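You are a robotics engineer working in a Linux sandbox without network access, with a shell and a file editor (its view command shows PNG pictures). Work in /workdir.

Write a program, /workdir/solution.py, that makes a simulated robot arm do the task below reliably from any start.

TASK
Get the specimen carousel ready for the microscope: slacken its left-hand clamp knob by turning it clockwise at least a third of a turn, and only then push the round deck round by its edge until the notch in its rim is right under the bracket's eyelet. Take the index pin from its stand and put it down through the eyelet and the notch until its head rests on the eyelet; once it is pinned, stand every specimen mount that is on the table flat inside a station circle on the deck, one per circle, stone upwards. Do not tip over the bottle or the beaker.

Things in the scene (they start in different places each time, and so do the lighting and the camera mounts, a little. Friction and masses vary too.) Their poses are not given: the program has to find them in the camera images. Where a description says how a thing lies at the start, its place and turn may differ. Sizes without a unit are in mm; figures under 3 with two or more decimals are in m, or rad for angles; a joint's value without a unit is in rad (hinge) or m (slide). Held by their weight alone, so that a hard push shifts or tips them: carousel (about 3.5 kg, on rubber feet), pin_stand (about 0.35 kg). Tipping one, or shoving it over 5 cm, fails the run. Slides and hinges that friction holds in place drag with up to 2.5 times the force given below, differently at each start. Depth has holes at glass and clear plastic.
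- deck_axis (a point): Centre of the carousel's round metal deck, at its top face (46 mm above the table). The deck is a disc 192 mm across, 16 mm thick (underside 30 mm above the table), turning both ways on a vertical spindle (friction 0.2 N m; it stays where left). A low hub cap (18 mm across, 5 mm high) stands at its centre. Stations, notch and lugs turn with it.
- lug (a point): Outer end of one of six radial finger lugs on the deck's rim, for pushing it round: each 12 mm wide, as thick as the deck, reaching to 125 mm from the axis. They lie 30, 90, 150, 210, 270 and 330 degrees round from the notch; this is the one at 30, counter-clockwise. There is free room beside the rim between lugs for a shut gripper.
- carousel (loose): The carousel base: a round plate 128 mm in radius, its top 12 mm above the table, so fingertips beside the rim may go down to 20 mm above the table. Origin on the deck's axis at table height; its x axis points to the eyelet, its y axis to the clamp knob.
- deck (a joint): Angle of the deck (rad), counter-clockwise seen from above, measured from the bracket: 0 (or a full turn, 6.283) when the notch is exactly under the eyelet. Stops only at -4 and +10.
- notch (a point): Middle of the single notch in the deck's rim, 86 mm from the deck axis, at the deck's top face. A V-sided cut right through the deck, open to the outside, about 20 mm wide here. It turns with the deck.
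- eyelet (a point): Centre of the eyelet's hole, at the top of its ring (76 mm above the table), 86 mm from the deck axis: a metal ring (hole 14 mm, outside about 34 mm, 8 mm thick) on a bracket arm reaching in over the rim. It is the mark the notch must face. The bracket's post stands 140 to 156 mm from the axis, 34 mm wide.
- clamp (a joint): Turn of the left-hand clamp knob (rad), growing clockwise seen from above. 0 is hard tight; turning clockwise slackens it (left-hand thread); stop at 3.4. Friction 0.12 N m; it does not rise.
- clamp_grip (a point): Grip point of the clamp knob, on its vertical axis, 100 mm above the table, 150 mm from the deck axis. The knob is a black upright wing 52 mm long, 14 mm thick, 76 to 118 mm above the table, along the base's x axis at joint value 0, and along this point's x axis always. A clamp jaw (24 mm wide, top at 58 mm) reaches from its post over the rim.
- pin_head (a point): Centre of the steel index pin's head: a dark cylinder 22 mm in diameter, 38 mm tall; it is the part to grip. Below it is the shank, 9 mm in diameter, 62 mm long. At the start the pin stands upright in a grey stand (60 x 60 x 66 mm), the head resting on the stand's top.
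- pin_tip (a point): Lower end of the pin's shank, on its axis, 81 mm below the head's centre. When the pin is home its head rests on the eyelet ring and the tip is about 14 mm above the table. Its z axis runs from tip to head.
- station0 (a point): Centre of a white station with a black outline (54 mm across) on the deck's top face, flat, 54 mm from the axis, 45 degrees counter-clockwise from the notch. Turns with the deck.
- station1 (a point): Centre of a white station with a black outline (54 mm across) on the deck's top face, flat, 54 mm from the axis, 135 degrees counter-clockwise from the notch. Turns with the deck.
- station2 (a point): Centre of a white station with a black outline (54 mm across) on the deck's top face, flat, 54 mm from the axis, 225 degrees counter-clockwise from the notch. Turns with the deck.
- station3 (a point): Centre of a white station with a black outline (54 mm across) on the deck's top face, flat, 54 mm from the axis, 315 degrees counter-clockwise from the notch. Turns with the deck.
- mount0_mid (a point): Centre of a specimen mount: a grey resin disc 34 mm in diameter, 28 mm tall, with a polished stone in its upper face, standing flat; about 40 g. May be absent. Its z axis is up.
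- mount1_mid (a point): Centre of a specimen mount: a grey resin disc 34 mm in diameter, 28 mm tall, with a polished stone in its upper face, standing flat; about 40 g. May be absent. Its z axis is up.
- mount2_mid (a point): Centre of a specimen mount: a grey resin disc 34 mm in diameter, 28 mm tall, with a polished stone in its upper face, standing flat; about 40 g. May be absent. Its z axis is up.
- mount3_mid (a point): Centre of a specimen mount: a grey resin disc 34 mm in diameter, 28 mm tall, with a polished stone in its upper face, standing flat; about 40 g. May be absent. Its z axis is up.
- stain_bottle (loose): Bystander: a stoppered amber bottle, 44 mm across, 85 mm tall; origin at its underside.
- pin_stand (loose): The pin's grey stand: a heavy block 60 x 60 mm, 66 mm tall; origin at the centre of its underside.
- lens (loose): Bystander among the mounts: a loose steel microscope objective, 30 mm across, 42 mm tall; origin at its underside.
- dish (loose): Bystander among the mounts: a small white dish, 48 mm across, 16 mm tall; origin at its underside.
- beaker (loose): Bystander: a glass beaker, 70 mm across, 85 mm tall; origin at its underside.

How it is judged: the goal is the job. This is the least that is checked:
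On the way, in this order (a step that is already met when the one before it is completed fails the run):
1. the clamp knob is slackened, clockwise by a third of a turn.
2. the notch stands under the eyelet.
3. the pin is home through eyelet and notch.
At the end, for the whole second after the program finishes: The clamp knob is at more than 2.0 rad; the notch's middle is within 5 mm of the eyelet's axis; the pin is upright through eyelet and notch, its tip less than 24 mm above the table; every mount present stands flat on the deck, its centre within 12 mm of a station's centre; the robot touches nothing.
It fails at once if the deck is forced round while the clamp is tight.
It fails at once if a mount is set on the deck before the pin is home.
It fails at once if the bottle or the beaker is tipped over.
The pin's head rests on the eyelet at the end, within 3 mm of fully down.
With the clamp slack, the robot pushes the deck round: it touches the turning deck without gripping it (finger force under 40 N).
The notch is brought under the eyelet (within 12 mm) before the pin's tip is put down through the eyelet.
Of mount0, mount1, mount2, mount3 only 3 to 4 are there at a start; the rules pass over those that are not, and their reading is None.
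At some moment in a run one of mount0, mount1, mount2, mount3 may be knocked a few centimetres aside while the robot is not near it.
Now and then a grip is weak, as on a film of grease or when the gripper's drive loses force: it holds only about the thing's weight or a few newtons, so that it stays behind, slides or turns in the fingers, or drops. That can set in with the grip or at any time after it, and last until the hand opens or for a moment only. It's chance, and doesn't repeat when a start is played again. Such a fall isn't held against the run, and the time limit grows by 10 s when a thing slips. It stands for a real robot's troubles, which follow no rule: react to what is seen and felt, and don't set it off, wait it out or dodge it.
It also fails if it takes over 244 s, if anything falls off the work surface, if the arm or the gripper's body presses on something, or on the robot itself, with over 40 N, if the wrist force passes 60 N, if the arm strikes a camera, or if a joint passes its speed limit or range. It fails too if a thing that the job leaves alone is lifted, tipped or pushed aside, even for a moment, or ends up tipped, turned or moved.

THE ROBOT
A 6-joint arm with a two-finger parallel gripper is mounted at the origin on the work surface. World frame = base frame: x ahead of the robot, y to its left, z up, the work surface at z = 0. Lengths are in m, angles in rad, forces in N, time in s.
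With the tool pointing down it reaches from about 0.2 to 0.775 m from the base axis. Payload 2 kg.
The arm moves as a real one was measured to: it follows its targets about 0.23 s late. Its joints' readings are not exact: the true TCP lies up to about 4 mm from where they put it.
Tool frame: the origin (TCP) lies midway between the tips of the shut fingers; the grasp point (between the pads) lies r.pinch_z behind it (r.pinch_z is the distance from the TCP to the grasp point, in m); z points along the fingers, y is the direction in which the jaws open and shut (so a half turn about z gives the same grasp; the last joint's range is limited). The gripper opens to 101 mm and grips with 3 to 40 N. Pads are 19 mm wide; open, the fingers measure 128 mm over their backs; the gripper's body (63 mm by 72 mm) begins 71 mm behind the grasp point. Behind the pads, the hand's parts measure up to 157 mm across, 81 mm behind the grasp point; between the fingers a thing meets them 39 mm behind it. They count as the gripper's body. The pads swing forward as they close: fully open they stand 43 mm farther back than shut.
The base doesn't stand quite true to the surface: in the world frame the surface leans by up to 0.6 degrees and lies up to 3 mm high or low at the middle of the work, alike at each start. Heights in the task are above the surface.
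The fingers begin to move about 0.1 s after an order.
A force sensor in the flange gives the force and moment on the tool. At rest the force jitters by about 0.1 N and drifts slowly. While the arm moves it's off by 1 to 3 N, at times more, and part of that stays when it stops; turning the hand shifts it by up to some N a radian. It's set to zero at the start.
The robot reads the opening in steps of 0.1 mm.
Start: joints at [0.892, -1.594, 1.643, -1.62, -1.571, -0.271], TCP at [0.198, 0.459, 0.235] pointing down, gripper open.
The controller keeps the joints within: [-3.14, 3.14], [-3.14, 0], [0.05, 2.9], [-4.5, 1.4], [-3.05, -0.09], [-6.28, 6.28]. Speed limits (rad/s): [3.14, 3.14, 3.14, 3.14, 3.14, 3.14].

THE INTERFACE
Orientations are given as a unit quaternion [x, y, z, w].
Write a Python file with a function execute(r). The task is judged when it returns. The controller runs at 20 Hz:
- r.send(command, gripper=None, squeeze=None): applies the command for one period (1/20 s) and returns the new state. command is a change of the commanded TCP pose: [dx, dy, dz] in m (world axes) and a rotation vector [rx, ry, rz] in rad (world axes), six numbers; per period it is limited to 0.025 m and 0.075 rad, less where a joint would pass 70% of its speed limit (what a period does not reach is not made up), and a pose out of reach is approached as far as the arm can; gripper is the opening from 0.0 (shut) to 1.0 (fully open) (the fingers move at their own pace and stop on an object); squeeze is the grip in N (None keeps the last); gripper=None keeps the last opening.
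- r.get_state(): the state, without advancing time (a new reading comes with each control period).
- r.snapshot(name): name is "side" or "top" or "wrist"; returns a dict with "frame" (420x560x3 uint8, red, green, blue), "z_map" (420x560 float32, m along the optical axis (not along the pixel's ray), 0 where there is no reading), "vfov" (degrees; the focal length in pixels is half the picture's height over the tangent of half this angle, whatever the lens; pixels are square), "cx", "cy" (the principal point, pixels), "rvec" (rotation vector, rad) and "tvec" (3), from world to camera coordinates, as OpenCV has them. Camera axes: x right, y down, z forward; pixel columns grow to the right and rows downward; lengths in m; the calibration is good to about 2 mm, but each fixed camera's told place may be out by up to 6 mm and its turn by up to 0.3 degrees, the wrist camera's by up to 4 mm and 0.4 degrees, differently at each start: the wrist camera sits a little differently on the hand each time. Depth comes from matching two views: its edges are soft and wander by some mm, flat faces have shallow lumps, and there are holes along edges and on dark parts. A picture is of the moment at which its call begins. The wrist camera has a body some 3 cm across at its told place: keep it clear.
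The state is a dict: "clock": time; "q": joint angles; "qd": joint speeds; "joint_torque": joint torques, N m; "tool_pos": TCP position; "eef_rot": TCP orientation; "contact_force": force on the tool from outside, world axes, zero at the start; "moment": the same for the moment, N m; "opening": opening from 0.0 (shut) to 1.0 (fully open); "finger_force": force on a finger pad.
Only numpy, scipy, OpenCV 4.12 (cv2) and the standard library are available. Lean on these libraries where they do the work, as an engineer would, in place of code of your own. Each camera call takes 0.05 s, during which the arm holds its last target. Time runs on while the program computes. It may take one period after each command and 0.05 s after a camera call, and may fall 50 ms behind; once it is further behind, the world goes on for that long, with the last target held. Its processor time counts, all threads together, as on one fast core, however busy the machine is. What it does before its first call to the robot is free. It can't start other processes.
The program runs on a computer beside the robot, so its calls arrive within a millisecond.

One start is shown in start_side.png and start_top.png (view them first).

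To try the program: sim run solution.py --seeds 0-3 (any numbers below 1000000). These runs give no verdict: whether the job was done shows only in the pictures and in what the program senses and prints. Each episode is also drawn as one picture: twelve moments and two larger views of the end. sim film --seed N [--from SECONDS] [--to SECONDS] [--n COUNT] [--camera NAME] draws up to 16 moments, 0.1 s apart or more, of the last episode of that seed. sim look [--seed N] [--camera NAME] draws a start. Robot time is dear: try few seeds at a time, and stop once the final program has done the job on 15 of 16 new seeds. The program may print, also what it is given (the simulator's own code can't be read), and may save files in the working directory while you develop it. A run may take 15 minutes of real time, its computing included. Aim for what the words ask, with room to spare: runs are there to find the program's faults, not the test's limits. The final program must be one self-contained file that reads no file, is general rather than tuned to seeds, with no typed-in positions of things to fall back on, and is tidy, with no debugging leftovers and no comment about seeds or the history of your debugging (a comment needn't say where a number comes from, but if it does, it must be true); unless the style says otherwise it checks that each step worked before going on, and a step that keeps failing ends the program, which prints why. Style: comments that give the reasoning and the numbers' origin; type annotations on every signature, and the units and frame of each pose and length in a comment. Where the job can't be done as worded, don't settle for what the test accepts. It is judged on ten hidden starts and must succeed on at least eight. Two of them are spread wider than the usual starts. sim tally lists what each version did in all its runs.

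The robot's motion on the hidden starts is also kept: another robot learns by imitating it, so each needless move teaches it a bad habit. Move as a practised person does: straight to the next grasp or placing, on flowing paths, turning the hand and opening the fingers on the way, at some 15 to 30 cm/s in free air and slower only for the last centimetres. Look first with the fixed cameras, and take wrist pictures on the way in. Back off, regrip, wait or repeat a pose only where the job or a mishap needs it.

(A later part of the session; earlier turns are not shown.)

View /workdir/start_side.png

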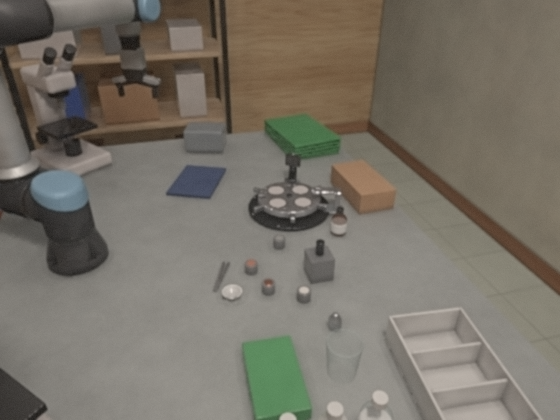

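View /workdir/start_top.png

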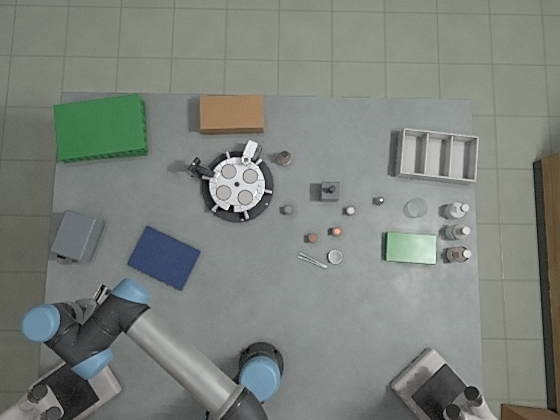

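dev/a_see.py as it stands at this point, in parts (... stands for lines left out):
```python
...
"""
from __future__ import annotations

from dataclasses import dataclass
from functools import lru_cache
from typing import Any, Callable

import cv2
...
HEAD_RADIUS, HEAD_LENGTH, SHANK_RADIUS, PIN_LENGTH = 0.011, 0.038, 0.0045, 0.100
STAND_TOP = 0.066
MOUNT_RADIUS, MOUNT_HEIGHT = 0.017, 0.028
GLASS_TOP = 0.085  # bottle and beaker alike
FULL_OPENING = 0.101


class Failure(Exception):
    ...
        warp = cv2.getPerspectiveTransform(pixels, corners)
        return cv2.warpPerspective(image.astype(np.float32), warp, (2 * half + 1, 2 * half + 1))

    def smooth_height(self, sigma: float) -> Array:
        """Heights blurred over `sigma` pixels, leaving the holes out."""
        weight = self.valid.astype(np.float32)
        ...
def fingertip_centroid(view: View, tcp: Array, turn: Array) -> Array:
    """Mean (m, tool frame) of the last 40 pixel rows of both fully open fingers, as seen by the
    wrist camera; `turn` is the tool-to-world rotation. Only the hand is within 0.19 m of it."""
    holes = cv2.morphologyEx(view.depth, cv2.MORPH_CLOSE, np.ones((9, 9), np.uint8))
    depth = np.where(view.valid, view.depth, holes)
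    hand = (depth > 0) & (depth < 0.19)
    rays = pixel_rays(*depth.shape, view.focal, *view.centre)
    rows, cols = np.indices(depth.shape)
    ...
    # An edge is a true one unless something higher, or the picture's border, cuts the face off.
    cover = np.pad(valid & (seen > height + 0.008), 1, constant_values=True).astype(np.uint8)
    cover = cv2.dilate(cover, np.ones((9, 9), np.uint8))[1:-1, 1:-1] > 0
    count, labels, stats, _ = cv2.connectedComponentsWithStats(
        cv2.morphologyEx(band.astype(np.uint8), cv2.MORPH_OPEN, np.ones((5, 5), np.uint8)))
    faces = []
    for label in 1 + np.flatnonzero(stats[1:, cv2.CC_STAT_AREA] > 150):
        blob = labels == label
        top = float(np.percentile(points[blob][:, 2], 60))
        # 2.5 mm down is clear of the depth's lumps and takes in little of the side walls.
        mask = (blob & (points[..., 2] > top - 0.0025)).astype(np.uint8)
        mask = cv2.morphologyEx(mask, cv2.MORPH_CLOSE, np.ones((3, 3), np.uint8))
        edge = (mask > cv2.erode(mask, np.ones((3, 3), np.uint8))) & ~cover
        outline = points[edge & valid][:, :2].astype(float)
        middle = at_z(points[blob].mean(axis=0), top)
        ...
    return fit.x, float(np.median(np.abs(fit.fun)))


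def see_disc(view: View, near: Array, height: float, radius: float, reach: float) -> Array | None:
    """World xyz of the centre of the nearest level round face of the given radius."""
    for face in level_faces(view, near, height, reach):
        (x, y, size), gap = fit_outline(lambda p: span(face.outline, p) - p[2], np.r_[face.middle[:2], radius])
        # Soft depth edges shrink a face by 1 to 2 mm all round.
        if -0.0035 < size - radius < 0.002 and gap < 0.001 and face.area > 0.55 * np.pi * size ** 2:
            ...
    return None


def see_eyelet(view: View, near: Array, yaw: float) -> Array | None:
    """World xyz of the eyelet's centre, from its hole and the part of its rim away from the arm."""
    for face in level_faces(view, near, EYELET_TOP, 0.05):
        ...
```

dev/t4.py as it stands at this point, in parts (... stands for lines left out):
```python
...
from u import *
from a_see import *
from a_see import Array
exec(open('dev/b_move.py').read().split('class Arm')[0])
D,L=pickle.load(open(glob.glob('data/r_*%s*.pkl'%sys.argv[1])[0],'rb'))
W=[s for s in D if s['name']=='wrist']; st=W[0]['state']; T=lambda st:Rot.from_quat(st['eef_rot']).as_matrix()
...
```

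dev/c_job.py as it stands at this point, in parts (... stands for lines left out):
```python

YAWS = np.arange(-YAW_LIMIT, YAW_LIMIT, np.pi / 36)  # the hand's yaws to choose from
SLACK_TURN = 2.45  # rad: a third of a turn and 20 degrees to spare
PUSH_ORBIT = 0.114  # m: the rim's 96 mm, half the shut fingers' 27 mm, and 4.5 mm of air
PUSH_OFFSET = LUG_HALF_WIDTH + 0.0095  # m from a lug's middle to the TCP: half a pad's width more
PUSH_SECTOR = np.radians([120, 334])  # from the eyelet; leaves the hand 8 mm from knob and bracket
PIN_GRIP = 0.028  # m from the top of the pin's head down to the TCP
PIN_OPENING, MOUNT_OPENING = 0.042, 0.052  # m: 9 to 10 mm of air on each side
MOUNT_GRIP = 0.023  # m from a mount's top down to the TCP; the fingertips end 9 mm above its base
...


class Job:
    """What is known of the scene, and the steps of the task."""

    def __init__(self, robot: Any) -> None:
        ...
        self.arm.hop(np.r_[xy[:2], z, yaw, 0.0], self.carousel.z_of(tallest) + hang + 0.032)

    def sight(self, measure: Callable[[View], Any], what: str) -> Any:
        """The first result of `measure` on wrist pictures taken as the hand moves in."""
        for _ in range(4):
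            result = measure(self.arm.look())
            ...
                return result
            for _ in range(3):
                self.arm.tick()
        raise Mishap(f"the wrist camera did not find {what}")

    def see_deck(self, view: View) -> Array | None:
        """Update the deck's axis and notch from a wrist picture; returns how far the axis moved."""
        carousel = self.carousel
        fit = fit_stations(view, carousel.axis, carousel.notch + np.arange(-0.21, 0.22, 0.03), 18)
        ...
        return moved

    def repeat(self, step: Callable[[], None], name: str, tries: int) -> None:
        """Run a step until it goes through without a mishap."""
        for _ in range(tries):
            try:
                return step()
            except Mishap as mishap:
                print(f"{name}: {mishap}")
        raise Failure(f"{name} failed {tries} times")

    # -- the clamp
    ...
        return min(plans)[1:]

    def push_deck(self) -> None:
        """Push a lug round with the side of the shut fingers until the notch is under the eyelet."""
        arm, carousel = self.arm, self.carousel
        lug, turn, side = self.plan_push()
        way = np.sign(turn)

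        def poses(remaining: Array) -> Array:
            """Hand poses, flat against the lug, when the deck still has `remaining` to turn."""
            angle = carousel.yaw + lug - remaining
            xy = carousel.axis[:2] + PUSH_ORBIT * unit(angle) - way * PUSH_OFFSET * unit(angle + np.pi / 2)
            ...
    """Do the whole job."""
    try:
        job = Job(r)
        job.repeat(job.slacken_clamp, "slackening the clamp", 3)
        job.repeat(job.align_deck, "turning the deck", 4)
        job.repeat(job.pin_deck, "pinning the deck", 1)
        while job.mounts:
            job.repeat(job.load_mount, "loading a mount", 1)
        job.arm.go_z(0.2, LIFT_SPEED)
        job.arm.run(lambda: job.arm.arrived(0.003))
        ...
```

```bash
cd /workdir; python3 - <<'E'
s=open('dev/a_see.py').read()
def rep(a,b):
    global s
    assert s.count(a)==1,a
    s=s.replace(a,b)
rep('''GLASS_TOP = 0.085  # bottle and beaker alike
''','''GLASS_TOP = 0.085  # bottle and beaker alike
ARM_LEVEL = 0.135  # nothing the job deals with is this tall, so what is higher is the robot
''')
rep('''    def smooth_height(''','''    def clear_of(self, height: float) -> Array:
        """Pixels with a depth that lie outside the blurred fringe of all things above `height`."""
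        tall = (self.valid & (self.height > height)).astype(np.uint8)
        return self.valid & (cv2.dilate(tall, np.ones((11, 11), np.uint8)) == 0)

    def smooth_height(''')
rep('''    count, labels, stats, _ = cv2.connectedComponentsWithStats(
        cv2.morphologyEx(band.astype(np.uint8), cv2.MORPH_OPEN, np.ones((5, 5), np.uint8)))
''','''
    def patched(mask: Array) -> Array:
        """The mask with the depth holes of dark faces filled in."""
        closed = cv2.morphologyEx(mask.astype(np.uint8), cv2.MORPH_CLOSE, np.ones((11, 11), np.uint8))
        return np.where(valid, mask, closed).astype(np.uint8)

    _, labels, stats, _ = cv2.connectedComponentsWithStats(
        cv2.morphologyEx(patched(band), cv2.MORPH_OPEN, np.ones((5, 5), np.uint8)))
''')
rep("        blob = labels == label\n","        blob = (labels == label) & valid\n")
rep("        mask = (blob & (points[..., 2] > top - 0.0025)).astype(np.uint8)\n        mask = cv2.morphologyEx(mask,","        mask = cv2.morphologyEx(patched(blob & (points[..., 2] > top - 0.0025)),")
rep("cv2.MORPH_CLOSE, np.ones((3, 3), np.uint8))\n        edge","cv2.MORPH_CLOSE,\n                                np.ones((3, 3), np.uint8))\n        edge")
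s=s[:s.index('def see_eyelet')]
s+='''@dataclass(frozen=True)
class Shape:
    """A mount or the pin, as cylinders on one axis: rows of (radius, start, end), the last two
    measured down from its upper face (the stone's, or the top of the pin's head)."""

    name: str
    parts: tuple[tuple[float, float, float], ...]

    def gaps(self, points: Array, top: Array, axis: Array) -> Array:
        """Distances of points from the surface. `top` is the centre of the upper face and `axis`
        the unit vector out of it. Blur was seen to take 1 mm off the radius of a round wall."""
        down = (top - points) @ axis
        out = np.linalg.norm(points - top + down[:, None] * axis, axis=1)
        gaps = []
        for radius, start, end in self.parts:
            side, ends = out - (radius - 0.001), np.maximum(start - down, down - end)
            gaps.append(np.hypot(np.maximum(side, 0), np.maximum(ends, 0)) + np.minimum(np.maximum(side, ends), 0))
        return np.min(gaps, axis=0)


MOUNT = Shape("mount", ((MOUNT_RADIUS, 0.0, MOUNT_HEIGHT),))
PIN = Shape("pin", ((HEAD_RADIUS, 0.0, HEAD_LENGTH), (SHANK_RADIUS, HEAD_LENGTH, PIN_LENGTH)))


def see_in_hand(view: View, tcp: Array, turn: Array, shape: Shape, top: Array, tilt: float) -> tuple[Array, float] | None:
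    """Pose in the tool frame of the thing between the fingers, given roughly: the centre of its
    upper face, and its tilt, which is the hand's pitch that would bring it upright. The pads keep
    it in their mid plane, so the profile that the camera sees in that plane is enough."""
    def axis_at(angle: float) -> Array:
        return np.array([np.sin(angle), 0, -np.cos(angle)])

    middle = np.s_[:, int(view.centre[0]) - 25:int(view.centre[0]) + 25]
    points = (view.points[middle][view.valid[middle]] - tcp) @ turn
    points = points[np.abs(points[:, 1]) < 0.002]
    points = points[shape.gaps(points, top, axis_at(tilt)) < 0.022]
    if len(points) < 150:
        return None

    def gaps(p: Array) -> Array:
        return shape.gaps(points, np.array([p[0], 0, p[1]]), axis_at(p[2] / 0.03))

    # A weak grip lets it slide along its axis or swing; the tilt is fitted as an arc at 30 mm.
    starts = [np.r_[(top - slide * axis_at(tilt))[::2], 0.03 * (tilt + swing)]
              for slide in np.arange(-0.008, 0.021, 0.004) for swing in np.arange(-0.6, 0.61, 0.15)]
    fit, gap = fit_outline(gaps, min(starts, key=lambda p: np.minimum(np.abs(gaps(p)), 0.004).sum()))
    return (np.array([fit[0], 0, fit[1]]), float(fit[2] / 0.03)) if gap < 0.001 else None


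def fit_fallen(points: Array, shape: Shape) -> tuple[Array, Array] | None:
    """World pose (centre of the upper face, axis) of a thing lying anyhow, from its points.
    For a mount the two ends are not told apart."""
    points = points[::len(points) // 400 + 1].astype(float)
    radius, _, length = shape.parts[0]
    summit = np.percentile(points[:, 2], 95)
    over = points[points[:, 2] > summit - 0.6 * radius].mean(axis=0)
    starts = [(at_z(over, summit - length / 2), np.array([0.0, 0.0, 1.0]))]
    starts += [(at_z(over, summit - radius), at_z(way, 0.0)) for way in unit(np.arange(12) * np.pi / 6)]
    fits = []
    for centre, first in starts:
        sideways = np.linalg.svd(first[None])[2][1:]

        def pose(p: Array) -> tuple[Array, Array]:
            axis = first + p[3:] @ sideways / 0.03
            axis /= np.linalg.norm(axis)
            return p[:3] + axis * length / 2, axis

        fit, gap = fit_outline(lambda p: shape.gaps(points, *pose(p)), np.r_[centre, 0, 0])
        fits.append((np.minimum(np.abs(shape.gaps(points, *pose(fit))), 0.003).mean(), gap, pose(fit)))
    _, gap, best = min(fits, key=lambda fit: fit[0])
    return best if gap < 0.001 else None


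def stone_contrast(view: View, centre: Array, axis: Array) -> float:
    """How much the middle of a mount's end face differs in colour from its rim, as a share of
    the brightness. The stone is about 24 mm across. Medians ignore glints and hidden parts."""
    ring = unit(np.arange(24) * np.pi / 12) @ np.linalg.svd(axis[None])[2][1:]
    inner, rim = (cv2.remap(view.frame, view.project(centre + radius * ring)[None].astype(np.float32), None,
                            cv2.INTER_LINEAR)[0].astype(float) for radius in (0.008, 0.0143))
    return float(np.abs(np.median(inner - rim, axis=0)).max() / (np.median(rim) + 10))
'''
open('dev/a_see.py','w').write(s)

s=open('dev/b_move.py').read()
rep('''        """After a contact, take the command straight back to where the lagging arm is."""
        back = np.r_[self.tcp - self.pose[:3], 0, 0]
        count = int(np.linalg.norm(back) / 0.02) + 1  # the controller takes 25 mm a period
        self.queue = np.tile(back / count, (count, 1))
        while len(self.queue):
            self._send()
''','''        """After a contact, take the command straight back to where the lagging arm is, and 1 mm
        on with the force. The arm was measured to push 20 N for each mm that it is held off."""
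        back = np.r_[self.tcp - self.pose[:3] + 0.001 * self.force / (np.linalg.norm(self.force) + 1e-9), 0, 0]
        count = int(np.linalg.norm(back) / 0.02) + 1  # the controller takes 25 mm a period
        self.queue = np.tile(back / count, (count, 1))
        for _ in range(count + 10):
            self._send()
            if not len(self.queue) and np.linalg.norm(self.force) < BUMP_FORCE / 2:
                break
''')
rep('''            if idle > 1.5 / PERIOD:
                self.recoil()
''','''            if idle > 1.5 / PERIOD:
                # The controller has cut a command short, so count on from where the arm is.
                yaw = self.pose[3] + wrap(bearing(self.turn[:, 0]) - self.pose[3])
                self.pose = np.r_[self.tcp, yaw, np.arcsin(self.turn[2, 0])]
''')
rep('''    def come_over(''','''    def settle(self, within: float = 0.003) -> None:
        """Play the queue to its end, until the fingers are within a distance (m) of their goal."""
        self.run(lambda: self.arrived(within))

    def come_over(''')
rep('''def posts(xy: Array, radius: float, height: float) -> Array:
    """Obstacles that outline upright cylinders of one size at each xy."""
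    rim = radius * unit(np.linspace(0, 2 * np.pi, 8 + int(radius * 600), endpoint=False))
    return at_z((np.reshape(xy, (-1, 1, 2)) + np.vstack([rim, [0, 0]])).reshape(-1, 2), height)
''','''def posts(xy: Array, radius: float, height: float) -> Array:
    """Obstacles, at most 10 mm apart, that fill an upright cylinder at each xy."""
    disc = np.vstack([r * unit(np.linspace(0, 2 * np.pi, 8 + int(r * 630), endpoint=False))
                      for r in np.arange(radius, 0, -0.01)])
    return at_z((np.reshape(xy, (-1, 1, 2)) + disc).reshape(-1, 2), height)
''')
rep('''    arm = cv2.dilate((top.valid & (top.height > 0.16)).astype(np.uint8), np.ones((11, 11), np.uint8)) > 0
''','''    arm = cv2.dilate((top.valid & (top.height > ARM_LEVEL)).astype(np.uint8), np.ones((11, 11), np.uint8)) > 0
''')
rep('''    tall = cv2.dilate((~view.valid | (view.height > 0.055)).astype(np.uint8), np.ones((9, 9), np.uint8)) > 0
    low = (~tall & (view.height > 0.006))[::4, ::4]
''','''    low = (view.clear_of(0.055) & (view.height > 0.006))[::4, ::4]
''')
s+='''

def strays(view: View, known: Array, usable: Array | bool = True) -> list[Array]:
    """World points of each thing in reach that the `known` obstacles do not account for."""
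    def cells(points: Array) -> tuple[Array, Array]:
        return tuple(np.clip((points[:, :2] + 1) / 0.004, 0, 499).astype(int).T)  # 4 mm cells, 2 m square

    floor = np.zeros((500, 500), np.float32)
    np.maximum.at(floor, cells(known), known[:, 2])
    floor = cv2.dilate(floor, cv2.getStructuringElement(cv2.MORPH_ELLIPSE, (5, 5)))  # for 8 mm of error
    raised = view.clear_of(ARM_LEVEL) & (view.height > 0.009) & usable
    points = view.points[raised]
    raised[raised] = (view.height[raised] > floor[cells(points)] + 0.009) & in_reach(points)
    count, labels, stats, _ = cv2.connectedComponentsWithStats(
        cv2.morphologyEx(raised.astype(np.uint8), cv2.MORPH_OPEN, np.ones((3, 3), np.uint8)))
    blobs = [labels == label for label in range(1, count) if stats[label, cv2.CC_STAT_AREA] >= 20]
    # The smallest thing sought is the pin's head seen end on, 380 mm2; the dish is under 18 mm tall.
    return [view.points[blob] for blob in blobs
            if ((view.depth[blob] / view.focal) ** 2).sum() > 250e-6 and np.percentile(view.height[blob], 90) > 0.018]


def lean_yaw(xy: Array, pitch: float) -> float:
    """The yaw at which the hand, pitched over xy, leans square to the plane of the arm. Only the
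    fifth joint bends then, and the wrist stays high. From the start pose: the wrist is 0.333 m
    behind the TCP, and 0.133 m to the left of that plane."""
    yaw = bearing(xy) + np.pi / 2
    for _ in range(12):
        wrist = xy[:2] - 0.333 * np.sin(pitch) * unit(yaw)
        yaw += 0.5 * (bearing(wrist) - np.arcsin(0.133 / np.linalg.norm(wrist)) + np.pi / 2 - yaw)
    return float(yaw)


def free_spot(obstacles: Array, top: View, near: Array, radius: float, pitch: float) -> Array:
    """World xy of a patch of bare table of a given radius where the hand can lean by `pitch`."""
    grey = cv2.cvtColor(top.frame, cv2.COLOR_RGB2GRAY)
    obstacles = obstacles[obstacles[:, 2] > 0.015]  # lower ones may be lumps in the depth
    spots = (np.arange(0.36, 0.61, 0.03)[:, None, None] * unit(np.arange(-0.8, 0.81, 0.08))).reshape(-1, 2)
    for spot in sorted(spots, key=lambda spot: span(spot, near)):
        if span(obstacles, spot).min() < radius:
            continue
        back = -np.sign(pitch) * unit(lean_yaw(spot, pitch))
        along, aside = ((obstacles[:, :2] - spot) @ np.array([back, (-back[1], back[0])]).T).T
        # The underside of the hand, camera and wrist stays above this slope at either lean.
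        under = (along > 0) & (along < 0.4) & (np.abs(aside) < np.where(along < 0.25, 0.08, 0.18))
        # Flat things such as tweezers show only as contrast.
        patch = top.plan(grey, spot, top.z_of(spot, 0.0), 45)
        if not (under & (obstacles[:, 2] > 0.4 * along - 0.04)).any() and np.ptp(patch) < 0.35 * np.median(patch):
            return spot
    raise Failure("there is no free patch of table on which to turn a fallen thing")
'''
open('dev/b_move.py','w').write(s)
E
cat > dev/c_job.py <<'E'


# ------------------------------------------------------------------------------------- the job

YAWS = np.arange(-YAW_LIMIT, YAW_LIMIT, np.pi / 36)  # the hand's yaws to choose from
SLACK_TURN = 2.45  # rad: a third of a turn and 20 degrees to spare
PUSH_ORBIT = 0.114  # m: the rim's 96 mm, half the shut fingers' 27 mm, and 4.5 mm of air
PUSH_OFFSET = LUG_HALF_WIDTH + 0.0095  # m from a lug's middle to the TCP: half a pad's width more
PUSH_SECTOR = np.radians([120, 334])  # from the eyelet; leaves the hand 8 mm from knob and bracket
PIN_GRIP = 0.028  # m from the top of the pin's head down to the TCP
MOUNT_GRIP = 0.026  # m from a mount's top down to the TCP; the fingertips end 6 mm above its base
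PIN_OPENING, MOUNT_OPENING = 0.042, 0.050  # m: 10 and 8 mm of air on each side
# N. Many times the weight, yet a load that meets something early slides before the wrist's limit.
PIN_SQUEEZE, MOUNT_SQUEEZE = 14.0, 11.0
SEATED = 0.008  # m from a station's centre: 2 mm short of the circle's line
POINTED = 0.0135  # m; pointedness was measured at 2 to 11 mm for mounts, 16 to 22 mm for the lens
STONE_CONTRAST = 0.04  # see stone_contrast
TIP_PITCH = np.radians(62)  # a mount topples past 50.5 degrees; the hand's body is still 25 mm up
PIN_PITCH = np.radians(-40)  # for gripping a lying pin; a quarter turn later it hangs upright


@dataclass(eq=False)
class Item:
    """A mount or the pin, when it is not in the hand."""

    xy: Array  # world position
    top: float  # height of its upper face
    standing: bool = True  # False from a fall until it has been seen upright again


def turning_cost(room: Array, turn: Array) -> Array:
    """Rates hand yaws: each mm of room short of 12 mm is as bad as 0.3 rad of turning."""
    return np.abs(turn) + 300 * np.maximum(0.012 - room, 0)


def equivalent_yaws(yaw: float, period: float) -> Array:
    """All yaws within the hand's range that differ from `yaw` by whole periods."""
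    yaws = wrap(yaw, period) + period * np.arange(-4, 5)
    return yaws[np.abs(yaws) < YAW_LIMIT]


class Job:
    """What is known of the scene, and the steps of the task."""

    def __init__(self, robot: Any) -> None:
        self.robot = robot
        self.first = {name: View(robot.snapshot(name), np.zeros(3)) for name in ("top", "side")}
        self.arm = Arm(robot)
        self.home = self.arm.pose.copy()  # here the arm hides nothing from the fixed cameras
        top = self.first["top"]
        self.top_shift = np.zeros(3)  # m, world: brings the top camera in line with the wrist camera
        self.carousel = carousel = find_carousel(top)
        self.pin = Item(find_stand(top, carousel), STAND_TOP + HEAD_LENGTH)
        self.mounts = [Item(xy, MOUNT_HEIGHT) for xy, pointed in find_small_things(top, carousel) if pointed < POINTED]
        if len(self.mounts) < 3:
            raise Failure(f"only {len(self.mounts)} mounts are visible")
        self.slack_yaw: float | None = None  # world angle of the knob's wing once it is slack
        self.pinned = False
        # Things that will move, or are known exactly, are kept apart from the rest of the scene.
        scenery = seen_obstacles(top)
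        keep = (span(scenery, carousel.axis) > PLATE_RADIUS + 0.008) & (span(scenery, np.zeros(2)) < 0.95)
        for xy, radius in [(carousel.point(KNOB_ORBIT, np.pi / 2), 0.04), (carousel.point(0.14, 0), 0.03),
                           *((mount.xy, 0.028) for mount in self.mounts)]:
            keep &= span(scenery, xy) > radius
        on_stand = span(scenery, self.pin.xy) < 0.045
        scenery[on_stand, 2] = np.minimum(scenery[on_stand, 2], STAND_TOP)
        self.scenery = scenery[keep]

    def run(self) -> None:
        """The task from start to end."""
        self.repeat(self.slacken_clamp, "slackening the clamp", 4)
        self.repeat(self.align_deck, "turning the deck", 4)
        self.repeat(self.pin_deck, "pinning the deck", 5)
        for _ in range(3):
            for _ in range(2 * len(self.mounts)):
                mount = self.next_mount()
                if mount is not None:
                    self.repeat(lambda: self.load_mount(mount), "loading a mount", 5)
            if self.inspect_deck():
                return
        raise Failure("the mounts do not stay in their stations")

    # ---- shared by all steps

    def repeat(self, step: Callable[[], None], name: str, tries: int) -> None:
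        """Run a step until it goes through without a mishap."""
        for _ in range(tries):
            try:
                return step()
            except Mishap as mishap:
                print(f"{name}: {mishap}")
                print("   at", self.arm.state["clock"], self.arm.tcp)  #DBG
        raise Failure(f"{name} failed {tries} times")

    def obstacles(self, but: Item | None = None) -> Array:
        """Everything that stands on the table now, but for one item."""
        items = [(self.pin, HEAD_RADIUS), *((mount, MOUNT_RADIUS) for mount in self.mounts)]
        return np.vstack([self.scenery, carousel_obstacles(self.carousel),
                          *(posts(item.xy, radius, item.top) for item, radius in items if item is not but)])

    def travel(self, goal: Array, load: Item | None = None, hang: float = 0.0) -> None:
        """Queue a hop to a pose, over whatever is in the way. A load hangs `hang` below the TCP.
        The 32 mm margin is what the hop's rounding and the arm's lag take off its corners."""
        tallest = tallest_on_way(self.obstacles(load), self.arm.goal, goal)
        self.arm.hop(goal, self.carousel.z_of(tallest) + hang + 0.032)

    def above(self, xy: Array, height: float, yaw: float) -> Array:
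        """The tool-down pose with the TCP at xy and `height`."""
        return np.r_[xy[:2], self.carousel.z_of(height), yaw, 0.0]

    def sight(self, measure: Callable[[View], Any], what: str) -> Any:
        """The first result of `measure` on wrist pictures taken as the hand moves in."""
        for _ in range(4):
            result = measure(self.arm.look())
            if result is not None:
                return result
            for _ in range(3):
                self.arm.tick()
        raise Mishap(f"the wrist camera did not find {what}")

    def see_deck(self, view: View) -> Array | None:
        """Update the deck's axis and notch from a wrist picture; returns how far the axis moved."""
        carousel = self.carousel
        fit = fit_stations(view, carousel.axis, carousel.notch + np.arange(-0.21, 0.22, 0.03), 18)
        if fit is None:
            return None
        moved = fit[0] - carousel.axis
        carousel.axis, carousel.notch = fit
        print("   deck moved", moved * 1e3, "notch %.2f" % np.degrees(wrap(carousel.notch - carousel.yaw)), self.arm.state["clock"])  #DBG
        return moved

    def notch_error(self) -> float:
        """Distance (m) from the notch's middle to the eyelet's axis, as last seen."""
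        return EYELET_ORBIT * abs(wrap(self.carousel.notch - self.carousel.yaw))

    def take(self, tcp: Array, yaw: float, width: float, squeeze: float) -> None:
        """From above a thing `width` wide, go down to the world point `tcp` and grip it."""
        arm = self.arm
        arm.run(lambda: abs(arm.width - arm.width_order) < 0.009)
        arm.go_z(tcp[2], CLOSE_SPEED, arm.steer(tcp, yaw))
        if arm.lower(8.0, 0.003):
            raise Mishap("the fingers met something on the way down")
        arm.grasp(width, squeeze)

    # ---- the clamp

    def slacken_clamp(self) -> None:
        """Turn the knob clockwise until it is SLACK_TURN from where it started."""
        arm, carousel = self.arm, self.carousel
        knob = carousel.point(KNOB_ORBIT, np.pi / 2)
        first_look = self.slack_yaw is None
        arm.set_fingers(0.04 if first_look else max(0.04, arm.width + 0.008))
        # From 60 mm above the knob the camera takes in the deck as well.
        self.travel(self.above(knob, KNOB_TOP + 0.06, carousel.yaw if first_look else arm.goal[3]))
        arm.go_z(carousel.z_of(KNOB_TOP + 0.015), 1.5 * CLOSE_SPEED)
        arm.run(lambda: arm.tcp[2] > carousel.z_of(KNOB_TOP + 0.012))
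        arm.come_over(0.04)

        def measure(view: View) -> tuple[Array, float] | None:
            seen = see_knob(view, knob)
            if seen is None or not first_look:
                return seen
            moved = self.see_deck(view)
            if moved is None:
                return None
            self.shift_layout(at_z(moved, 0.0))
            carousel.yaw = bearing(seen[0] - carousel.axis) - np.pi / 2
            self.slack_yaw = carousel.yaw + wrap(seen[1] - carousel.yaw, np.pi) - SLACK_TURN
            return seen

        top, wing = self.sight(measure, "the clamp knob")
        print("knob r %.1f wing %.2f" % (span(top, carousel.axis) * 1e3, wrap(wing - carousel.yaw, np.pi)))  #DBG
        turn = wrap(wing - self.slack_yaw - SLACK_TURN / 2, np.pi) + SLACK_TURN / 2
        arm.set_fingers(0.04)
        # The wing's friction of up to 0.3 N m takes 16 N across a 19 mm pad.
        self.take(top - (0, 0, 0.028), self.slack_yaw + turn, KNOB_WIDTH, 35.0)
        arm.add(np.outer(profile(abs(turn) / 1.25), [0, 0, 0, -turn, 0]), 0)
        while len(arm.queue):
            # Give way to side loads beyond the sensor's error, so as not to shove the carousel.
            load = arm.force[:2]
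            arm.queue[0, :2] += 1e-5 * load * max(1 - 7.0 / (np.linalg.norm(load) + 1e-9), 0)
            arm.tick()
            if arm.width > KNOB_WIDTH + 0.005:
                arm.brake()
                break
        arm.settle(0.002)
        # A wing still flat between the pads has turned with the hand; 1.5 mm more is 7 degrees.
        followed = arm.width < KNOB_WIDTH + 0.0015 and abs(arm.pose[3] - self.slack_yaw) < 0.1
        arm.release(arm.width + 0.018)
        if not followed:
            raise Mishap("the knob twisted the fingers open")

    def shift_layout(self, shift: Array) -> None:
        """Move all that the top camera saw by its error (m, world) at the carousel."""
        self.top_shift += shift
        self.scenery += shift
        for item in (self.pin, *self.mounts):
            item.xy = item.xy + shift[:2]

    # ---- the deck

    def plan_push(self) -> tuple[float, float, float]:
        """The quickest single push that brings the notch to the eyelet, counting the moves before
        and after: the lug's angle from the notch, the turn, and the hand's yaw from the lug."""
        carousel, here = self.carousel, self.arm.goal
        error = wrap(carousel.notch - carousel.yaw)
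        plans = []
        for turn in (-error, 2 * np.pi * np.sign(error) - error):
            for lug in LUG_ANGLES:
                end = lug - np.sign(turn) * PUSH_OFFSET / PUSH_ORBIT
                start = end - turn - np.sign(turn) * RUN_UP
                if min(start, end) < PUSH_SECTOR[0] or max(start, end) > PUSH_SECTOR[1]:
                    continue
                for last in equivalent_yaws(carousel.yaw + lug + np.pi / 2, np.pi):
                    time = abs(turn) + max(span(here, carousel.point(PUSH_ORBIT, start)) / TRAVEL_SPEED,
                                           abs(last - turn - here[3]) / TURN_SPEED)
                    time += max(span(self.pin.xy, carousel.point(PUSH_ORBIT, end)) / TRAVEL_SPEED,
                                np.abs(self.pin_yaws() - last).min() / TURN_SPEED)
                    if abs(last - turn) < YAW_LIMIT:
                        plans.append((time, lug, turn, last - carousel.yaw - lug))
        if not plans:
            raise Failure("no lug can be pushed without meeting the knob or the bracket")
        return min(plans)[1:]

    def align_deck(self) -> None:
        """Push a lug round with the side of the shut fingers until the notch is under the eyelet."""
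        arm, carousel = self.arm, self.carousel
        lug, turn, side = self.plan_push()
        way = np.sign(turn)

        def poses(remaining: Array) -> Array:
            """Hand poses, flat against the lug, when the deck still has `remaining` to turn."""
            angle = carousel.yaw + lug - remaining
            xy = carousel.axis[:2] + PUSH_ORBIT * unit(angle) - way * PUSH_OFFSET * unit(angle + np.pi / 2)
            # With the tips 31 mm up they cover the lug, and the hand's body is above the bottle.
            return np.c_[at_z(xy, carousel.z_of(0.031)), angle + side, np.zeros(len(xy))]

        start = poses(np.array([turn + way * RUN_UP]))[0]
        self.travel(self.above(start, DECK_TOP + 0.03, start[3]))
        arm.run(lambda: arm.tcp[2] > carousel.z_of(KNOB_TOP + 0.005) or span(arm.tcp, start) < 0.03)
        arm.set_fingers(0.0, 5.0)
        arm.come_over()
        self.see_deck(arm.look())
        turn += wrap(carousel.yaw - carousel.notch - turn)
        print("push", np.degrees([lug, turn, side]), arm.state["clock"])  #DBG
        path = poses((turn + way * RUN_UP) * (1 - profile((abs(turn) + RUN_UP) / 1.1, 0.55)))
        arm.go_z(path[0, 2], 1.25 * CLOSE_SPEED, arm.steer(path[0], path[0, 3]))
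        arm.add(path, len(arm.queue) - 2)
        try:
            arm.settle(0.0006)
            carousel.notch = carousel.yaw
        except Mishap:
            pushed = arm.pose[3] + wrap(bearing(arm.turn[:, 0]) - arm.pose[3]) - path[0, 3] - way * RUN_UP
            carousel.notch += way * max(way * pushed, 0)
            raise
        # Ease off the lug while rising, and check the notch from above on leaving for the pin.
        self.go_to_pin()
        arm.add(poses(way * RUN_UP / 2 * profile(0.05)), 0)
        arm.run(lambda: arm.tcp[2] > carousel.z_of(0.095))
        arm.set_fingers(PIN_OPENING)
        if self.see_deck(arm.look()) is None:
            arm.brake()
            self.overlook_deck()
            self.sight(self.see_deck, "the deck")
        if self.notch_error() > 0.0025:
            arm.brake()
            raise Mishap(f"the notch is {self.notch_error() * 1000:.1f} mm from the eyelet")

    def overlook_deck(self) -> None:
        """Move to where the wrist camera, which looks back past the fingers, sees the whole deck."""
        yaw = self.arm.goal[3]
        self.travel(self.above(self.carousel.axis[:2] - 0.04 * unit(yaw), 0.22, yaw))
        self.arm.settle(0.01)

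    # ---- the pin

    def pin_yaws(self) -> Array:
        """Yaws for handling the pin: at the eyelet they have the camera over the stations."""
        return YAWS[np.abs(wrap(YAWS - self.carousel.yaw - np.pi)) < 1.2]

    def go_to_pin(self) -> None:
        """Queue the move to just above the standing pin."""
        arm, pin, yaws = self.arm, self.pin, self.pin_yaws()
        room = hand_room(self.obstacles(pin), pin.xy, pin.top - PIN_GRIP, PIN_OPENING, yaws)
        self.travel(self.above(pin.xy, pin.top + 0.025, yaws[turning_cost(room, yaws - arm.goal[3]).argmin()]))

    def pin_is_home(self, top: Array) -> bool:
        """Whether the top of the pin's head (world xyz) is where it rests on the eyelet."""
        carousel = self.carousel
        return (span(top, carousel.point(EYELET_ORBIT, 0)) < 0.006
                and abs(top[2] - carousel.z_of(EYELET_TOP + HEAD_LENGTH)) < 0.0025)

    def pin_deck(self) -> None:
        """Take the pin from where it is and put it home."""
        arm, pin = self.arm, self.pin
        top, tilt = np.array([0, 0, -PIN_GRIP]), 0.0  # its pose in the tool frame, once held
        if pin.standing:
            if span(arm.goal, pin.xy) > 0.01:
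                self.go_to_pin()
            arm.come_over()
            pin.standing = False
            head = self.sight(lambda view: see_disc(view, pin.xy, pin.top, HEAD_RADIUS, 0.03), "the pin")
            self.take(head - (0, 0, PIN_GRIP), arm.goal[3], 2 * HEAD_RADIUS, PIN_SQUEEZE)
        else:
            head, axis, _ = self.find_fallen(pin, PIN)
            if self.pin_is_home(head) and axis[2] > 0.95:
                return self.note_pinned()
            if axis[2] < 0.85:
                top, tilt = self.raise_lying_pin(head, axis)
            else:
                self.go_to_pin()
                arm.come_over()
                self.take(head - PIN_GRIP * axis, arm.goal[3], 2 * HEAD_RADIUS, PIN_SQUEEZE)
        self.insert_pin(top, tilt)

    def note_pinned(self) -> None:
        """Record that the pin is home."""
        self.pin = Item(self.carousel.point(EYELET_ORBIT, 0), EYELET_TOP + HEAD_LENGTH)

    def insert_pin(self, top: Array, tilt: float) -> None:
        """Carry the held pin (tool-frame pose as in `see_in_hand`) to the eyelet and seat it."""
        arm, carousel = self.arm, self.carousel
        eyelet = carousel.point(EYELET_ORBIT, 0)
        yaw = arm.goal[3] if tilt == 0 else self.nearest_yaw(lean_yaw(eyelet, tilt))

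        def pose(tip_height: float, aside: Array | float = 0.0) -> Array:
            """The hand's pose for the pin upright, its tip at a height over the eyelet."""
            head = at_z(carousel.point(EYELET_ORBIT, 0) + aside, carousel.z_of(tip_height + PIN_LENGTH))
            return np.r_[head - hand_turn(yaw, tilt).apply(top), yaw, tilt]

        # With 8 mm more the tip is out of the stand's hole before the hand moves sideways.
        self.travel(pose(EYELET_TOP + 0.03), self.pin, pose(0.0)[2] - carousel.z_of(0.0) + 0.008)
        arm.come_over(0.03)
        home = EYELET_TOP + HEAD_LENGTH - PIN_LENGTH  # the tip's height
        # The hole leaves 2.5 mm of play; after two misses, feel round it in steps of that size.
        for aside in (0.0, 0.0, *(0.003 * unit(np.arange(6) * np.pi / 3))):
            def measure(view: View) -> tuple[Array, float] | None:
                self.see_deck(view)
                return see_in_hand(view, arm.tcp, arm.turn, PIN, top, tilt)

            top, tilt = self.sight(measure, "the pin in the fingers")
            print("pin in hand", top * 1e3, np.degrees(tilt))  #DBG
            if self.notch_error() > 0.0045:
                raise Failure("the notch has moved away from the eyelet")
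            entry = pose(EYELET_TOP + 0.005, aside)
            arm.go_z(entry[2], 1.25 * CLOSE_SPEED, arm.steer(entry, yaw, tilt))
            arm.go_z(pose(EYELET_TOP - 0.005)[2], 0.03)
            arm.go_z(pose(home + 0.004)[2], 1.25 * CLOSE_SPEED)
            arm.go_z(pose(home)[2], 0.025)
            arm.run(lambda: arm.tcp[2] < entry[2] + 0.012)
            t = arm.lower(4.5)
            print("pin down", t, (arm.tcp[2] - pose(home)[2]) * 1e3, arm.force, arm.state["clock"])  #DBG
            # Once the tip is below the deck, it is through both holes and can only drop home.
            if arm.tcp[2] < pose(0.028)[2]:
                break
            print("pinning the deck: the pin's tip missed the hole")
            arm.go_z(pose(EYELET_TOP + 0.025)[2], CLOSE_SPEED)
            arm.settle()
        else:
            raise Failure("the pin does not go through the eyelet and the notch")
        arm.release(PIN_OPENING)
        seen = see_in_hand(arm.look(), arm.tcp, arm.turn, PIN, top, tilt)
        at_home = seen is not None and self.pin_is_home(arm.tcp + arm.turn @ seen[0])
        print("pin seen", seen and (arm.tcp + arm.turn @ seen[0] - at_z(carousel.point(EYELET_ORBIT, 0), carousel.z_of(0.114))) * 1e3)  #DBG
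        if abs(tilt) > 0.15:
            self.straighten()
        if not at_home:
            raise Mishap("the pin's head does not rest on the eyelet")
        self.note_pinned()

    # ---- the mounts

    def station_of(self, mount: Item) -> int | None:
        """The station in which a mount stands, if any."""
        distances = span(self.carousel.stations(), mount.xy)
        return int(distances.argmin()) if mount.standing and distances.min() < SEATED else None

    def next_mount(self) -> Item | None:
        """The mount to load next: the nearest, unless its neighbours hem it in."""
        def cost(mount: Item) -> float:
            room = hand_room(self.obstacles(mount), mount.xy, mount.top - MOUNT_GRIP, MOUNT_OPENING, YAWS[:36])
            return float(span(mount.xy, self.arm.goal) + 50 * max(0.008 - room.max(), 0))

        return min((mount for mount in self.mounts if self.station_of(mount) is None), key=cost, default=None)

    def survey(self, but: Item | None = None) -> None:
        """Follow, with the top camera, any mount that has been knocked from its place."""
        top = View(self.robot.snapshot("top"), self.top_shift)
        for mount in self.mounts:
            seen = top.heights_at(mount.xy + 0.006 * unit(np.arange(6) * np.pi / 3), mount.top)
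            if mount is but or (seen < mount.top - 0.014).sum() < 3:
                continue
            found = strays(top, self.obstacles(mount), self.first["top"].clear_of(ARM_LEVEL))
            points = min(found, key=lambda points: span(points.mean(axis=0), mount.xy), default=None)
            if points is not None and span(points.mean(axis=0), mount.xy) < 0.15:
                print("a mount has been knocked aside")
                print("   from", mount.xy, "to", points.mean(axis=0), self.arm.state["clock"])  #DBG
                mount.xy = points[points[:, 2] > np.median(points[:, 2])][:, :2].mean(axis=0).astype(float)
                # One that has left the deck may have tumbled.
                mount.standing &= mount.top < DECK_TOP or span(mount.xy, self.carousel.axis) < DECK_RADIUS - 0.01

    def grip_for(self, mount: Item, obstacles: Array, yaws: Array = YAWS) -> tuple[float, float, float]:
        """Yaw, opening (m) and room (m) for a grip on a standing mount; it opens less if cramped."""
        options = []
        for extra, width in ((0.0, MOUNT_OPENING), (1.5, MOUNT_OPENING - 0.008)):
            room = hand_room(obstacles, mount.xy, mount.top - MOUNT_GRIP, width, yaws)
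            cost = turning_cost(room, yaws - self.arm.goal[3]) + extra
            options.append((cost.min(), yaws[cost.argmin()], width, room[cost.argmin()]))
        return min(options)[1:]

    def load_mount(self, mount: Item) -> None:
        """Stand one mount in a free station."""
        arm = self.arm
        if not mount.standing:
            self.stand_up(mount)
            if self.station_of(mount) is not None:
                return
        yaw, width, _ = self.grip_for(mount, self.obstacles(mount))
        self.travel(self.above(mount.xy, mount.top + 0.032, yaw))
        arm.run(lambda: span(arm.tcp, mount.xy) < 0.07)
        arm.set_fingers(width)
        arm.come_over()
        others = [other.xy for other in self.mounts if other is not mount]

        def measure(view: View) -> tuple[Array, View] | None:
            top = see_disc(view, mount.xy, mount.top, MOUNT_RADIUS, 0.08, others)
            return None if top is None else (top, view)

        mount.standing = False
        top, view = self.sight(measure, "the mount")
        print("mount off", (top[:2] - mount.xy) * 1e3, "stone %.3f" % stone_contrast(view, top, np.array([0, 0, 1.0])), arm.state["clock"])  #DBG
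        mount.xy, mount.standing = top[:2], True
        # The close view shows the neighbours better than the top camera did.
        obstacles = np.vstack([low_obstacles(view), self.obstacles(mount)])
        obstacles = obstacles[span(obstacles, top) > MOUNT_RADIUS + 0.006]
        if hand_room(obstacles, top, mount.top - MOUNT_GRIP, width, np.array([yaw]))[0] < 0.005:
            yaw, width, room = self.grip_for(mount, obstacles)
            print("   regrip", yaw - arm.goal[3], width, room)  #DBG
            if room < 0:
                raise Failure("a mount stands too close to other things to be gripped")
            arm.set_fingers(width)
        self.take(top - (0, 0, MOUNT_GRIP), yaw, 2 * MOUNT_RADIUS, MOUNT_SQUEEZE)
        mount.standing = False
        self.survey(mount)
        self.place_mount(mount)
        self.survey()

    def place_mount(self, mount: Item) -> None:
        """Carry the held mount to a free station and set it down."""
        arm, carousel = self.arm, self.carousel
        obstacles, hang = self.obstacles(mount), MOUNT_HEIGHT - MOUNT_GRIP
        options = []
        for xy in carousel.stations():
            if all(span(other.xy, xy) > 2 * MOUNT_RADIUS + 0.004 for other in self.mounts if other is not mount):
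                room = hand_room(obstacles, xy, DECK_TOP + hang, MOUNT_OPENING, YAWS)
                cost = turning_cost(room, YAWS - arm.goal[3])
                # Far stations first, so that later mounts need not be carried over these.
                options.append((cost.min() - 15 * span(arm.goal, xy), YAWS[cost.argmin()], xy))
        if not options:
            raise Failure("no station is free")
        _, yaw, xy = min(options, key=lambda option: option[0])
        self.travel(self.above(xy, DECK_TOP + hang + 0.022, yaw), mount, hang)
        arm.run(lambda: span(arm.tcp, xy) < 0.07)
        top, tilt = self.sight(lambda view: see_in_hand(view, arm.tcp, arm.turn, MOUNT, np.array([0, 0, -MOUNT_GRIP]), 0.0),
                               "the mount in the fingers")
        print("mount in hand", top * 1e3, np.degrees(tilt))  #DBG
        # A mount that has swung in the fingers lands on its lower edge and rocks flat from there.
        base = top + MOUNT_HEIGHT * np.array([-np.sin(tilt), 0, np.cos(tilt)])
        arm.steer(xy - base[0] * unit(yaw))
        arm.go_z(carousel.axis[2] + base[2] + MOUNT_RADIUS * abs(np.sin(tilt)) + 0.0007, 0.055)
        arm.come_over(0.01)
        t = arm.lower(5.0, 0.0012)
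        arm.release(MOUNT_OPENING)
        mount.xy, mount.top = xy, DECK_TOP + MOUNT_HEIGHT
        seen = see_in_hand(arm.look(), arm.tcp, arm.turn, MOUNT, top, 0.0)
        print("placed", t, seen and ((arm.tcp + arm.turn @ seen[0] - at_z(xy, carousel.z_of(mount.top))) * 1e3, seen[1]), arm.state["clock"])  #DBG
        if seen is not None and abs(seen[1]) < 0.15:
            mount.xy, mount.standing = (arm.tcp + arm.turn @ seen[0])[:2], True
        if self.station_of(mount) is None:
            raise Mishap("the mount did not come to stand in its circle")

    def inspect_deck(self) -> bool:
        """Draw back above the deck and see whether every mount stands in a station."""
        self.overlook_deck()
        view = self.arm.look()
        for mount in self.mounts:
            others = [other.xy for other in self.mounts if other is not mount]
            top = see_disc(view, mount.xy, mount.top, MOUNT_RADIUS, 0.06, others)
            print("final", top is not None and span(self.carousel.stations(), top).min() * 1e3)  #DBG
            if top is None:
                mount.standing = False
            else:
                mount.xy = top[:2]
        return self.next_mount() is None

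    # ---- after a fall

    def nearest_yaw(self, yaw: float) -> float:
        """The yaw, whole turns from the given one, that the hand reaches soonest."""
        return float(min(equivalent_yaws(yaw, 2 * np.pi), key=lambda value: abs(value - self.arm.goal[3])))

    def straighten(self) -> None:
        """Draw a leaning hand back along its fingers and up, then point it down again."""
        arm = self.arm
        end = arm.stroke(np.r_[(0, 0, 0.04) - 0.04 * hand_turn(*arm.goal[3:]).apply([0, 0, 1]), 0, 0], LIFT_SPEED)
        arm.stroke(np.array([0, 0, 0.03, 0, -arm.goal[4]]), LIFT_SPEED, end - 4)
        arm.settle(0.01)

    def find_fallen(self, item: Item, shape: Shape) -> tuple[Array, Array, View]:
        """Find a lost item and wait until it is at rest, with the hand over it. Returns the centre
        of its upper face and its axis in the world frame, and the wrist picture."""
        arm, carousel = self.arm, self.carousel
        arm.set_fingers(max(MOUNT_OPENING, arm.width))
        if abs(arm.goal[4]) > 0.15:
            self.straighten()
        # At this height the whole hand is above ARM_LEVEL, and so not taken for the item.
        level = ARM_LEVEL + 0.025
        arm.hop(self.above(arm.goal, level, arm.goal[3]), arm.goal[2])
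        known, last = self.obstacles(item), None
        for _ in range(20):
            arm.settle()
            view = arm.look()
            found = strays(view, known) or self.strays_from_afar(known)
            if not found:
                if span(arm.goal, self.home) < 0.01:
                    break
                arm.hop(np.r_[self.home[:3], arm.goal[3], 0.0], self.home[2])
                continue
            points = max(found, key=len)
            centre = points.mean(axis=0)
            # Best seen a little to the camera's side of the fingers.
            over = centre[:2] - 0.035 * unit(arm.goal[3])
            if span(over, arm.goal) > 0.04 or arm.goal[2] > carousel.z_of(level + 0.01):
                arm.hop(self.above(over, level, arm.goal[3]), carousel.z_of(level))
                continue
            pose = fit_fallen(points, shape)
            print("   fallen", centre, len(points), pose, arm.state["clock"])  #DBG
            if pose is None and last is not None and span(last, centre) < 0.002:
                known = np.vstack([known, at_z(points, ARM_LEVEL)])  # at rest, yet not what is sought
            elif pose is not None and (pose[1][2] > 0.99 or last is not None and span(last, centre) < 0.002):
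                item.xy, item.top = (pose[0] - pose[1] * shape.parts[0][2] / 2)[:2], points[:, 2].max() - view.z_of(centre, 0)
                return *pose, view
            last = centre
        raise Failure(f"the fallen {shape.name} is nowhere to be seen within reach")

    def strays_from_afar(self, known: Array) -> list[Array]:
        """Unaccounted things seen by the top camera or else, under the arm, by the side camera."""
        top = View(self.robot.snapshot("top"), self.top_shift)
        found = strays(top, known, self.first["top"].clear_of(ARM_LEVEL))
        if found:
            return found
        # The side camera is not lined up with the others, so it counts only what is new to it.
        side, before = View(self.robot.snapshot("side"), np.zeros(3)), self.first["side"]
        return strays(side, known, before.clear_of(ARM_LEVEL) & (side.depth < before.depth - 0.008))

    def take_fallen(self, item: Item, centre: Array, grips: list[tuple[Array, float, float]], squeeze: float) -> float:
        """Grip a fallen item from above at the world point `centre`; returns the width gripped.
        Each of `grips` is (yaws, width in m, extra cost); the fingertips go 6 mm below `centre`."""
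        arm, obstacles, options = self.arm, self.obstacles(item), []
        for yaws, width, extra in grips:
            for opening in (width + 0.016, width + 0.008):
                tcp = centre - (0, 0, 0.006 + setback(width))
                room = hand_room(obstacles, centre, tcp[2] - self.carousel.z_of(0), opening, yaws)
                cost = turning_cost(room, 0.3 * (yaws - arm.goal[3])) + extra + 150 * (width + 0.016 - opening)
                options.append((cost.min(), room[cost.argmin()], yaws[cost.argmin()], width, opening, tcp))
        _, room, yaw, width, opening, tcp = min(options, key=lambda option: option[0])
        if room < -0.004:  # the top camera's blur widens things by that much
            raise Failure("a fallen thing lies too close to others to be gripped")
        arm.set_fingers(opening)
        self.travel(self.above(centre, item.top + 0.03, yaw))
        arm.come_over()
        self.take(tcp, yaw, width, squeeze)
        return width

    def set_down(self, item: Item, spot: Array, yaw: float, pitch: float, height: float) -> None:
        """Carry the held item to a free spot and lower it, the hand leaning by `pitch`, until it
        meets the table, which should be with the TCP at `height`."""
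        arm = self.arm
        self.travel(self.above(spot, height + 0.05, self.nearest_yaw(yaw)), item, 0.025)
        arm.stroke(np.array([0, 0, -0.035, 0, pitch]), LIFT_SPEED, len(arm.queue) - 3)
        arm.settle(0.005)
        arm.go_z(self.carousel.z_of(height - 0.008), 0.02)
        arm.lower(3.0)
        arm.release(arm.width + 0.02)
        item.xy = spot
        if pitch:
            self.straighten()

    def stand_up(self, mount: Item) -> None:
        """Find a fallen mount and get it standing, stone upwards. Tipping it by TIP_PITCH on a
        free spot takes it from its head to its side, or from its side to its base."""
        arm = self.arm
        for _ in range(7):
            face, axis, view = self.find_fallen(mount, MOUNT)
            centre = face - axis * MOUNT_HEIGHT / 2
            sight_line = (view.eye - centre) / np.linalg.norm(view.eye - centre)
            if abs(axis @ sight_line) < 0.25:  # neither end shows, so bring the camera round to one
                yaw = min(equivalent_yaws(bearing(axis), np.pi), key=lambda value: abs(value - arm.goal[3]))
                arm.hop(np.r_[centre[:2] - 0.02 * unit(yaw), arm.goal[2], yaw, 0.0], arm.goal[2])
                continue
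            axis = axis * np.sign(axis @ sight_line)
            contrast = stone_contrast(view, centre + axis * MOUNT_HEIGHT / 2, axis)
            print("   contrast %.3f" % contrast, axis)  #DBG
            if contrast < STONE_CONTRAST:
                axis = -axis
            if axis[2] > 0.99:
                mount.top, mount.standing = centre[2] + MOUNT_HEIGHT / 2 - view.z_of(centre, 0), True
                return
            # The camera's side of the hand rises as it leans, so the stone must point that way.
            # Where there is no room for that, grip it by its ends and move it into the open.
            grips = [(YAWS, 2 * MOUNT_RADIUS, 0.0)] if abs(axis[2]) > 0.97 else [
                (equivalent_yaws(bearing(axis), 2 * np.pi), 2 * MOUNT_RADIUS, 0.0),
                (equivalent_yaws(bearing(axis) + np.pi / 2, np.pi), MOUNT_HEIGHT if abs(axis[2]) < 0.5 else 2 * MOUNT_RADIUS, 4.0)]
            self.take_fallen(mount, centre, grips, 1.5 * MOUNT_SQUEEZE)
            slope = np.arccos(axis[2])  # from upright
            tippable = abs(axis[2]) > 0.97 or abs(wrap(arm.goal[3] - bearing(axis))) < 0.1
            pitch = min(slope, TIP_PITCH) * tippable
            lowest = MOUNT_RADIUS * np.sin(slope - pitch) + MOUNT_HEIGHT / 2 * abs(np.cos(slope - pitch))
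            spot = free_spot(self.obstacles(mount), self.first["top"], centre, 0.07, TIP_PITCH)
            self.set_down(mount, spot, lean_yaw(spot, TIP_PITCH), pitch, lowest - 0.01 * np.cos(pitch))
        raise Failure("a fallen mount cannot be stood up")

    def raise_lying_pin(self, head: Array, axis: Array) -> tuple[Array, float]:
        """Grip the lying pin with a leaning hand, so that it can be swung upright; returns its pose
        in the tool frame. It is first laid where, and the way round that, the hand can do so."""
        arm, pin = self.arm, self.pin
        spot = free_spot(self.obstacles(pin), self.first["top"], head, 0.1, PIN_PITCH)
        yaw = lean_yaw(spot, PIN_PITCH)
        # Across the head at the pin's balance point, with the camera at either end.
        self.take_fallen(pin, head - 0.024 * axis, [(equivalent_yaws(bearing(axis), np.pi), 2 * HEAD_RADIUS, 0.0)], 20.0)
        reversed_grip = abs(wrap(arm.goal[3] - bearing(axis))) > np.pi / 2
        self.set_down(pin, spot, yaw + np.pi * reversed_grip, 0.0, HEAD_RADIUS - 0.008)
        head, axis, _ = self.find_fallen(pin, PIN)
        if span(head, spot) > 0.07 or abs(wrap(bearing(axis) - yaw)) > 0.4:
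            raise Mishap("the pin rolled away")
        # With the TCP 3.5 mm past the pin's axis, the pads' lower corners end 3 mm above the table.
        yaw = self.nearest_yaw(bearing(axis))
        turn = hand_turn(yaw, PIN_PITCH)
        tcp = head - 0.022 * axis + turn.apply([0, 0, 0.0035])
        arm.set_fingers(PIN_OPENING)
        arm.hop(np.r_[tcp + (0, 0, 0.035), yaw, PIN_PITCH], arm.goal[2])
        arm.settle(0.01)
        self.take(tcp, yaw, 2 * HEAD_RADIUS, 20.0)
        return turn.inv().apply(head - tcp), PIN_PITCH + np.arccos(axis[2])


def execute(r: Any) -> None:
    """Do the whole job with the robot `r`, or stop and say why not."""
    try:
        Job(r).run()
        print("Done: clamp slack, deck pinned, every mount in a station.")
    except (Failure, Mishap) as reason:
        print(f"Stopped: {reason}")
E
python3 - <<'E'
def edit(f,*pairs):
    s=open(f).read()
    for a,b in pairs:
        assert s.count(a)==1,a
        s=s.replace(a,b)
    open(f,'w').write(s)
edit('/workdir/dev/c_job.py',("PIN_GRIP = 0.028","RUN_UP = 0.007 / PUSH_ORBIT  # rad: the fingers come down 7 mm short of the lug\nPIN_GRIP = 0.028"),("        self.pinned = False\n",""))
edit('/workdir/dev/b_move.py',
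('''    def steer(self, xy: Array, yaw: float | None = None) -> int:''','''    def steer(self, xy: Array, yaw: float | None = None, pitch: float = 0.0) -> int:'''),
('''        change = np.r_[xy[:2] - self.goal[:2], 0, 0 if yaw is None else yaw - self.goal[3], 0]
''','''        goal = self.goal
        change = np.r_[xy[:2], goal[2], goal[3] if yaw is None else yaw, goal[4] if pitch is None else pitch] - goal
'''),("pitch: float = 0.0) -> int","pitch: float | None = None) -> int"),
("0.04 * abs(change[3]) > 0.004","0.04 * np.abs(change[3:]).sum() > 0.004"),
('''    def lower(self, limit: float) -> bool:
        """Play the queue to its end, unless an upward force of `limit` (N) is met; says if it was."""
        rest = self.force[2]
''','''    def lower(self, limit: float, within: float = 0.001) -> bool:
        """As `settle`, but stop at an upward force of `limit` (N); returns whether one was met."""
        rest = np.median(self.lift_forces)
'''),("touched() or self.arrived(0.001)","touched() or self.arrived(within)"),
("        self.camera_shift = np.zeros(3)","        self.lift_forces = deque([0.0], maxlen=7)  # N: the latest upward forces, a baseline for touch\n        self.camera_shift = np.zeros(3)"),
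("self.width_order / FULL_OPENING, self.squeeze)\n","self.width_order / FULL_OPENING, self.squeeze)\n        self.lift_forces.append(self.force[2])\n"))
edit('/workdir/dev/a_see.py',("from dataclasses","from collections import deque\nfrom dataclasses"),("import Any, Callable","import Any, Callable, Sequence"),
('''def see_disc(view: View, near: Array, height: float, radius: float, reach: float) -> Array | None:
    """World xyz of the centre of the nearest level round face of the given radius."""
    for face in level_faces(view, near, height, reach):
''','''def see_disc(view: View, near: Array, height: float, radius: float, reach: float,
             others: Sequence[Array] = ()) -> Array | None:
    """World xyz of the centre of the nearest level round face of the given radius, passing over
    those at the world xy of `others`."""
    for face in level_faces(view, near, height, reach):
        if any(span(face.middle, other) < min(radius, span(face.middle, near)) for other in others):
            continue
'''))
E
cat > dev/mk.sh <<'E'
cd /workdir; cat dev/a_see.py dev/b_move.py dev/c_job.py $1 dev/rec.py > dev/run.py
cat dev/a_see.py dev/b_move.py dev/c_job.py | grep -v '#DBG$' > solution.py
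E
sh dev/mk.sh; sim run dev/run.py --seeds 0-3
```

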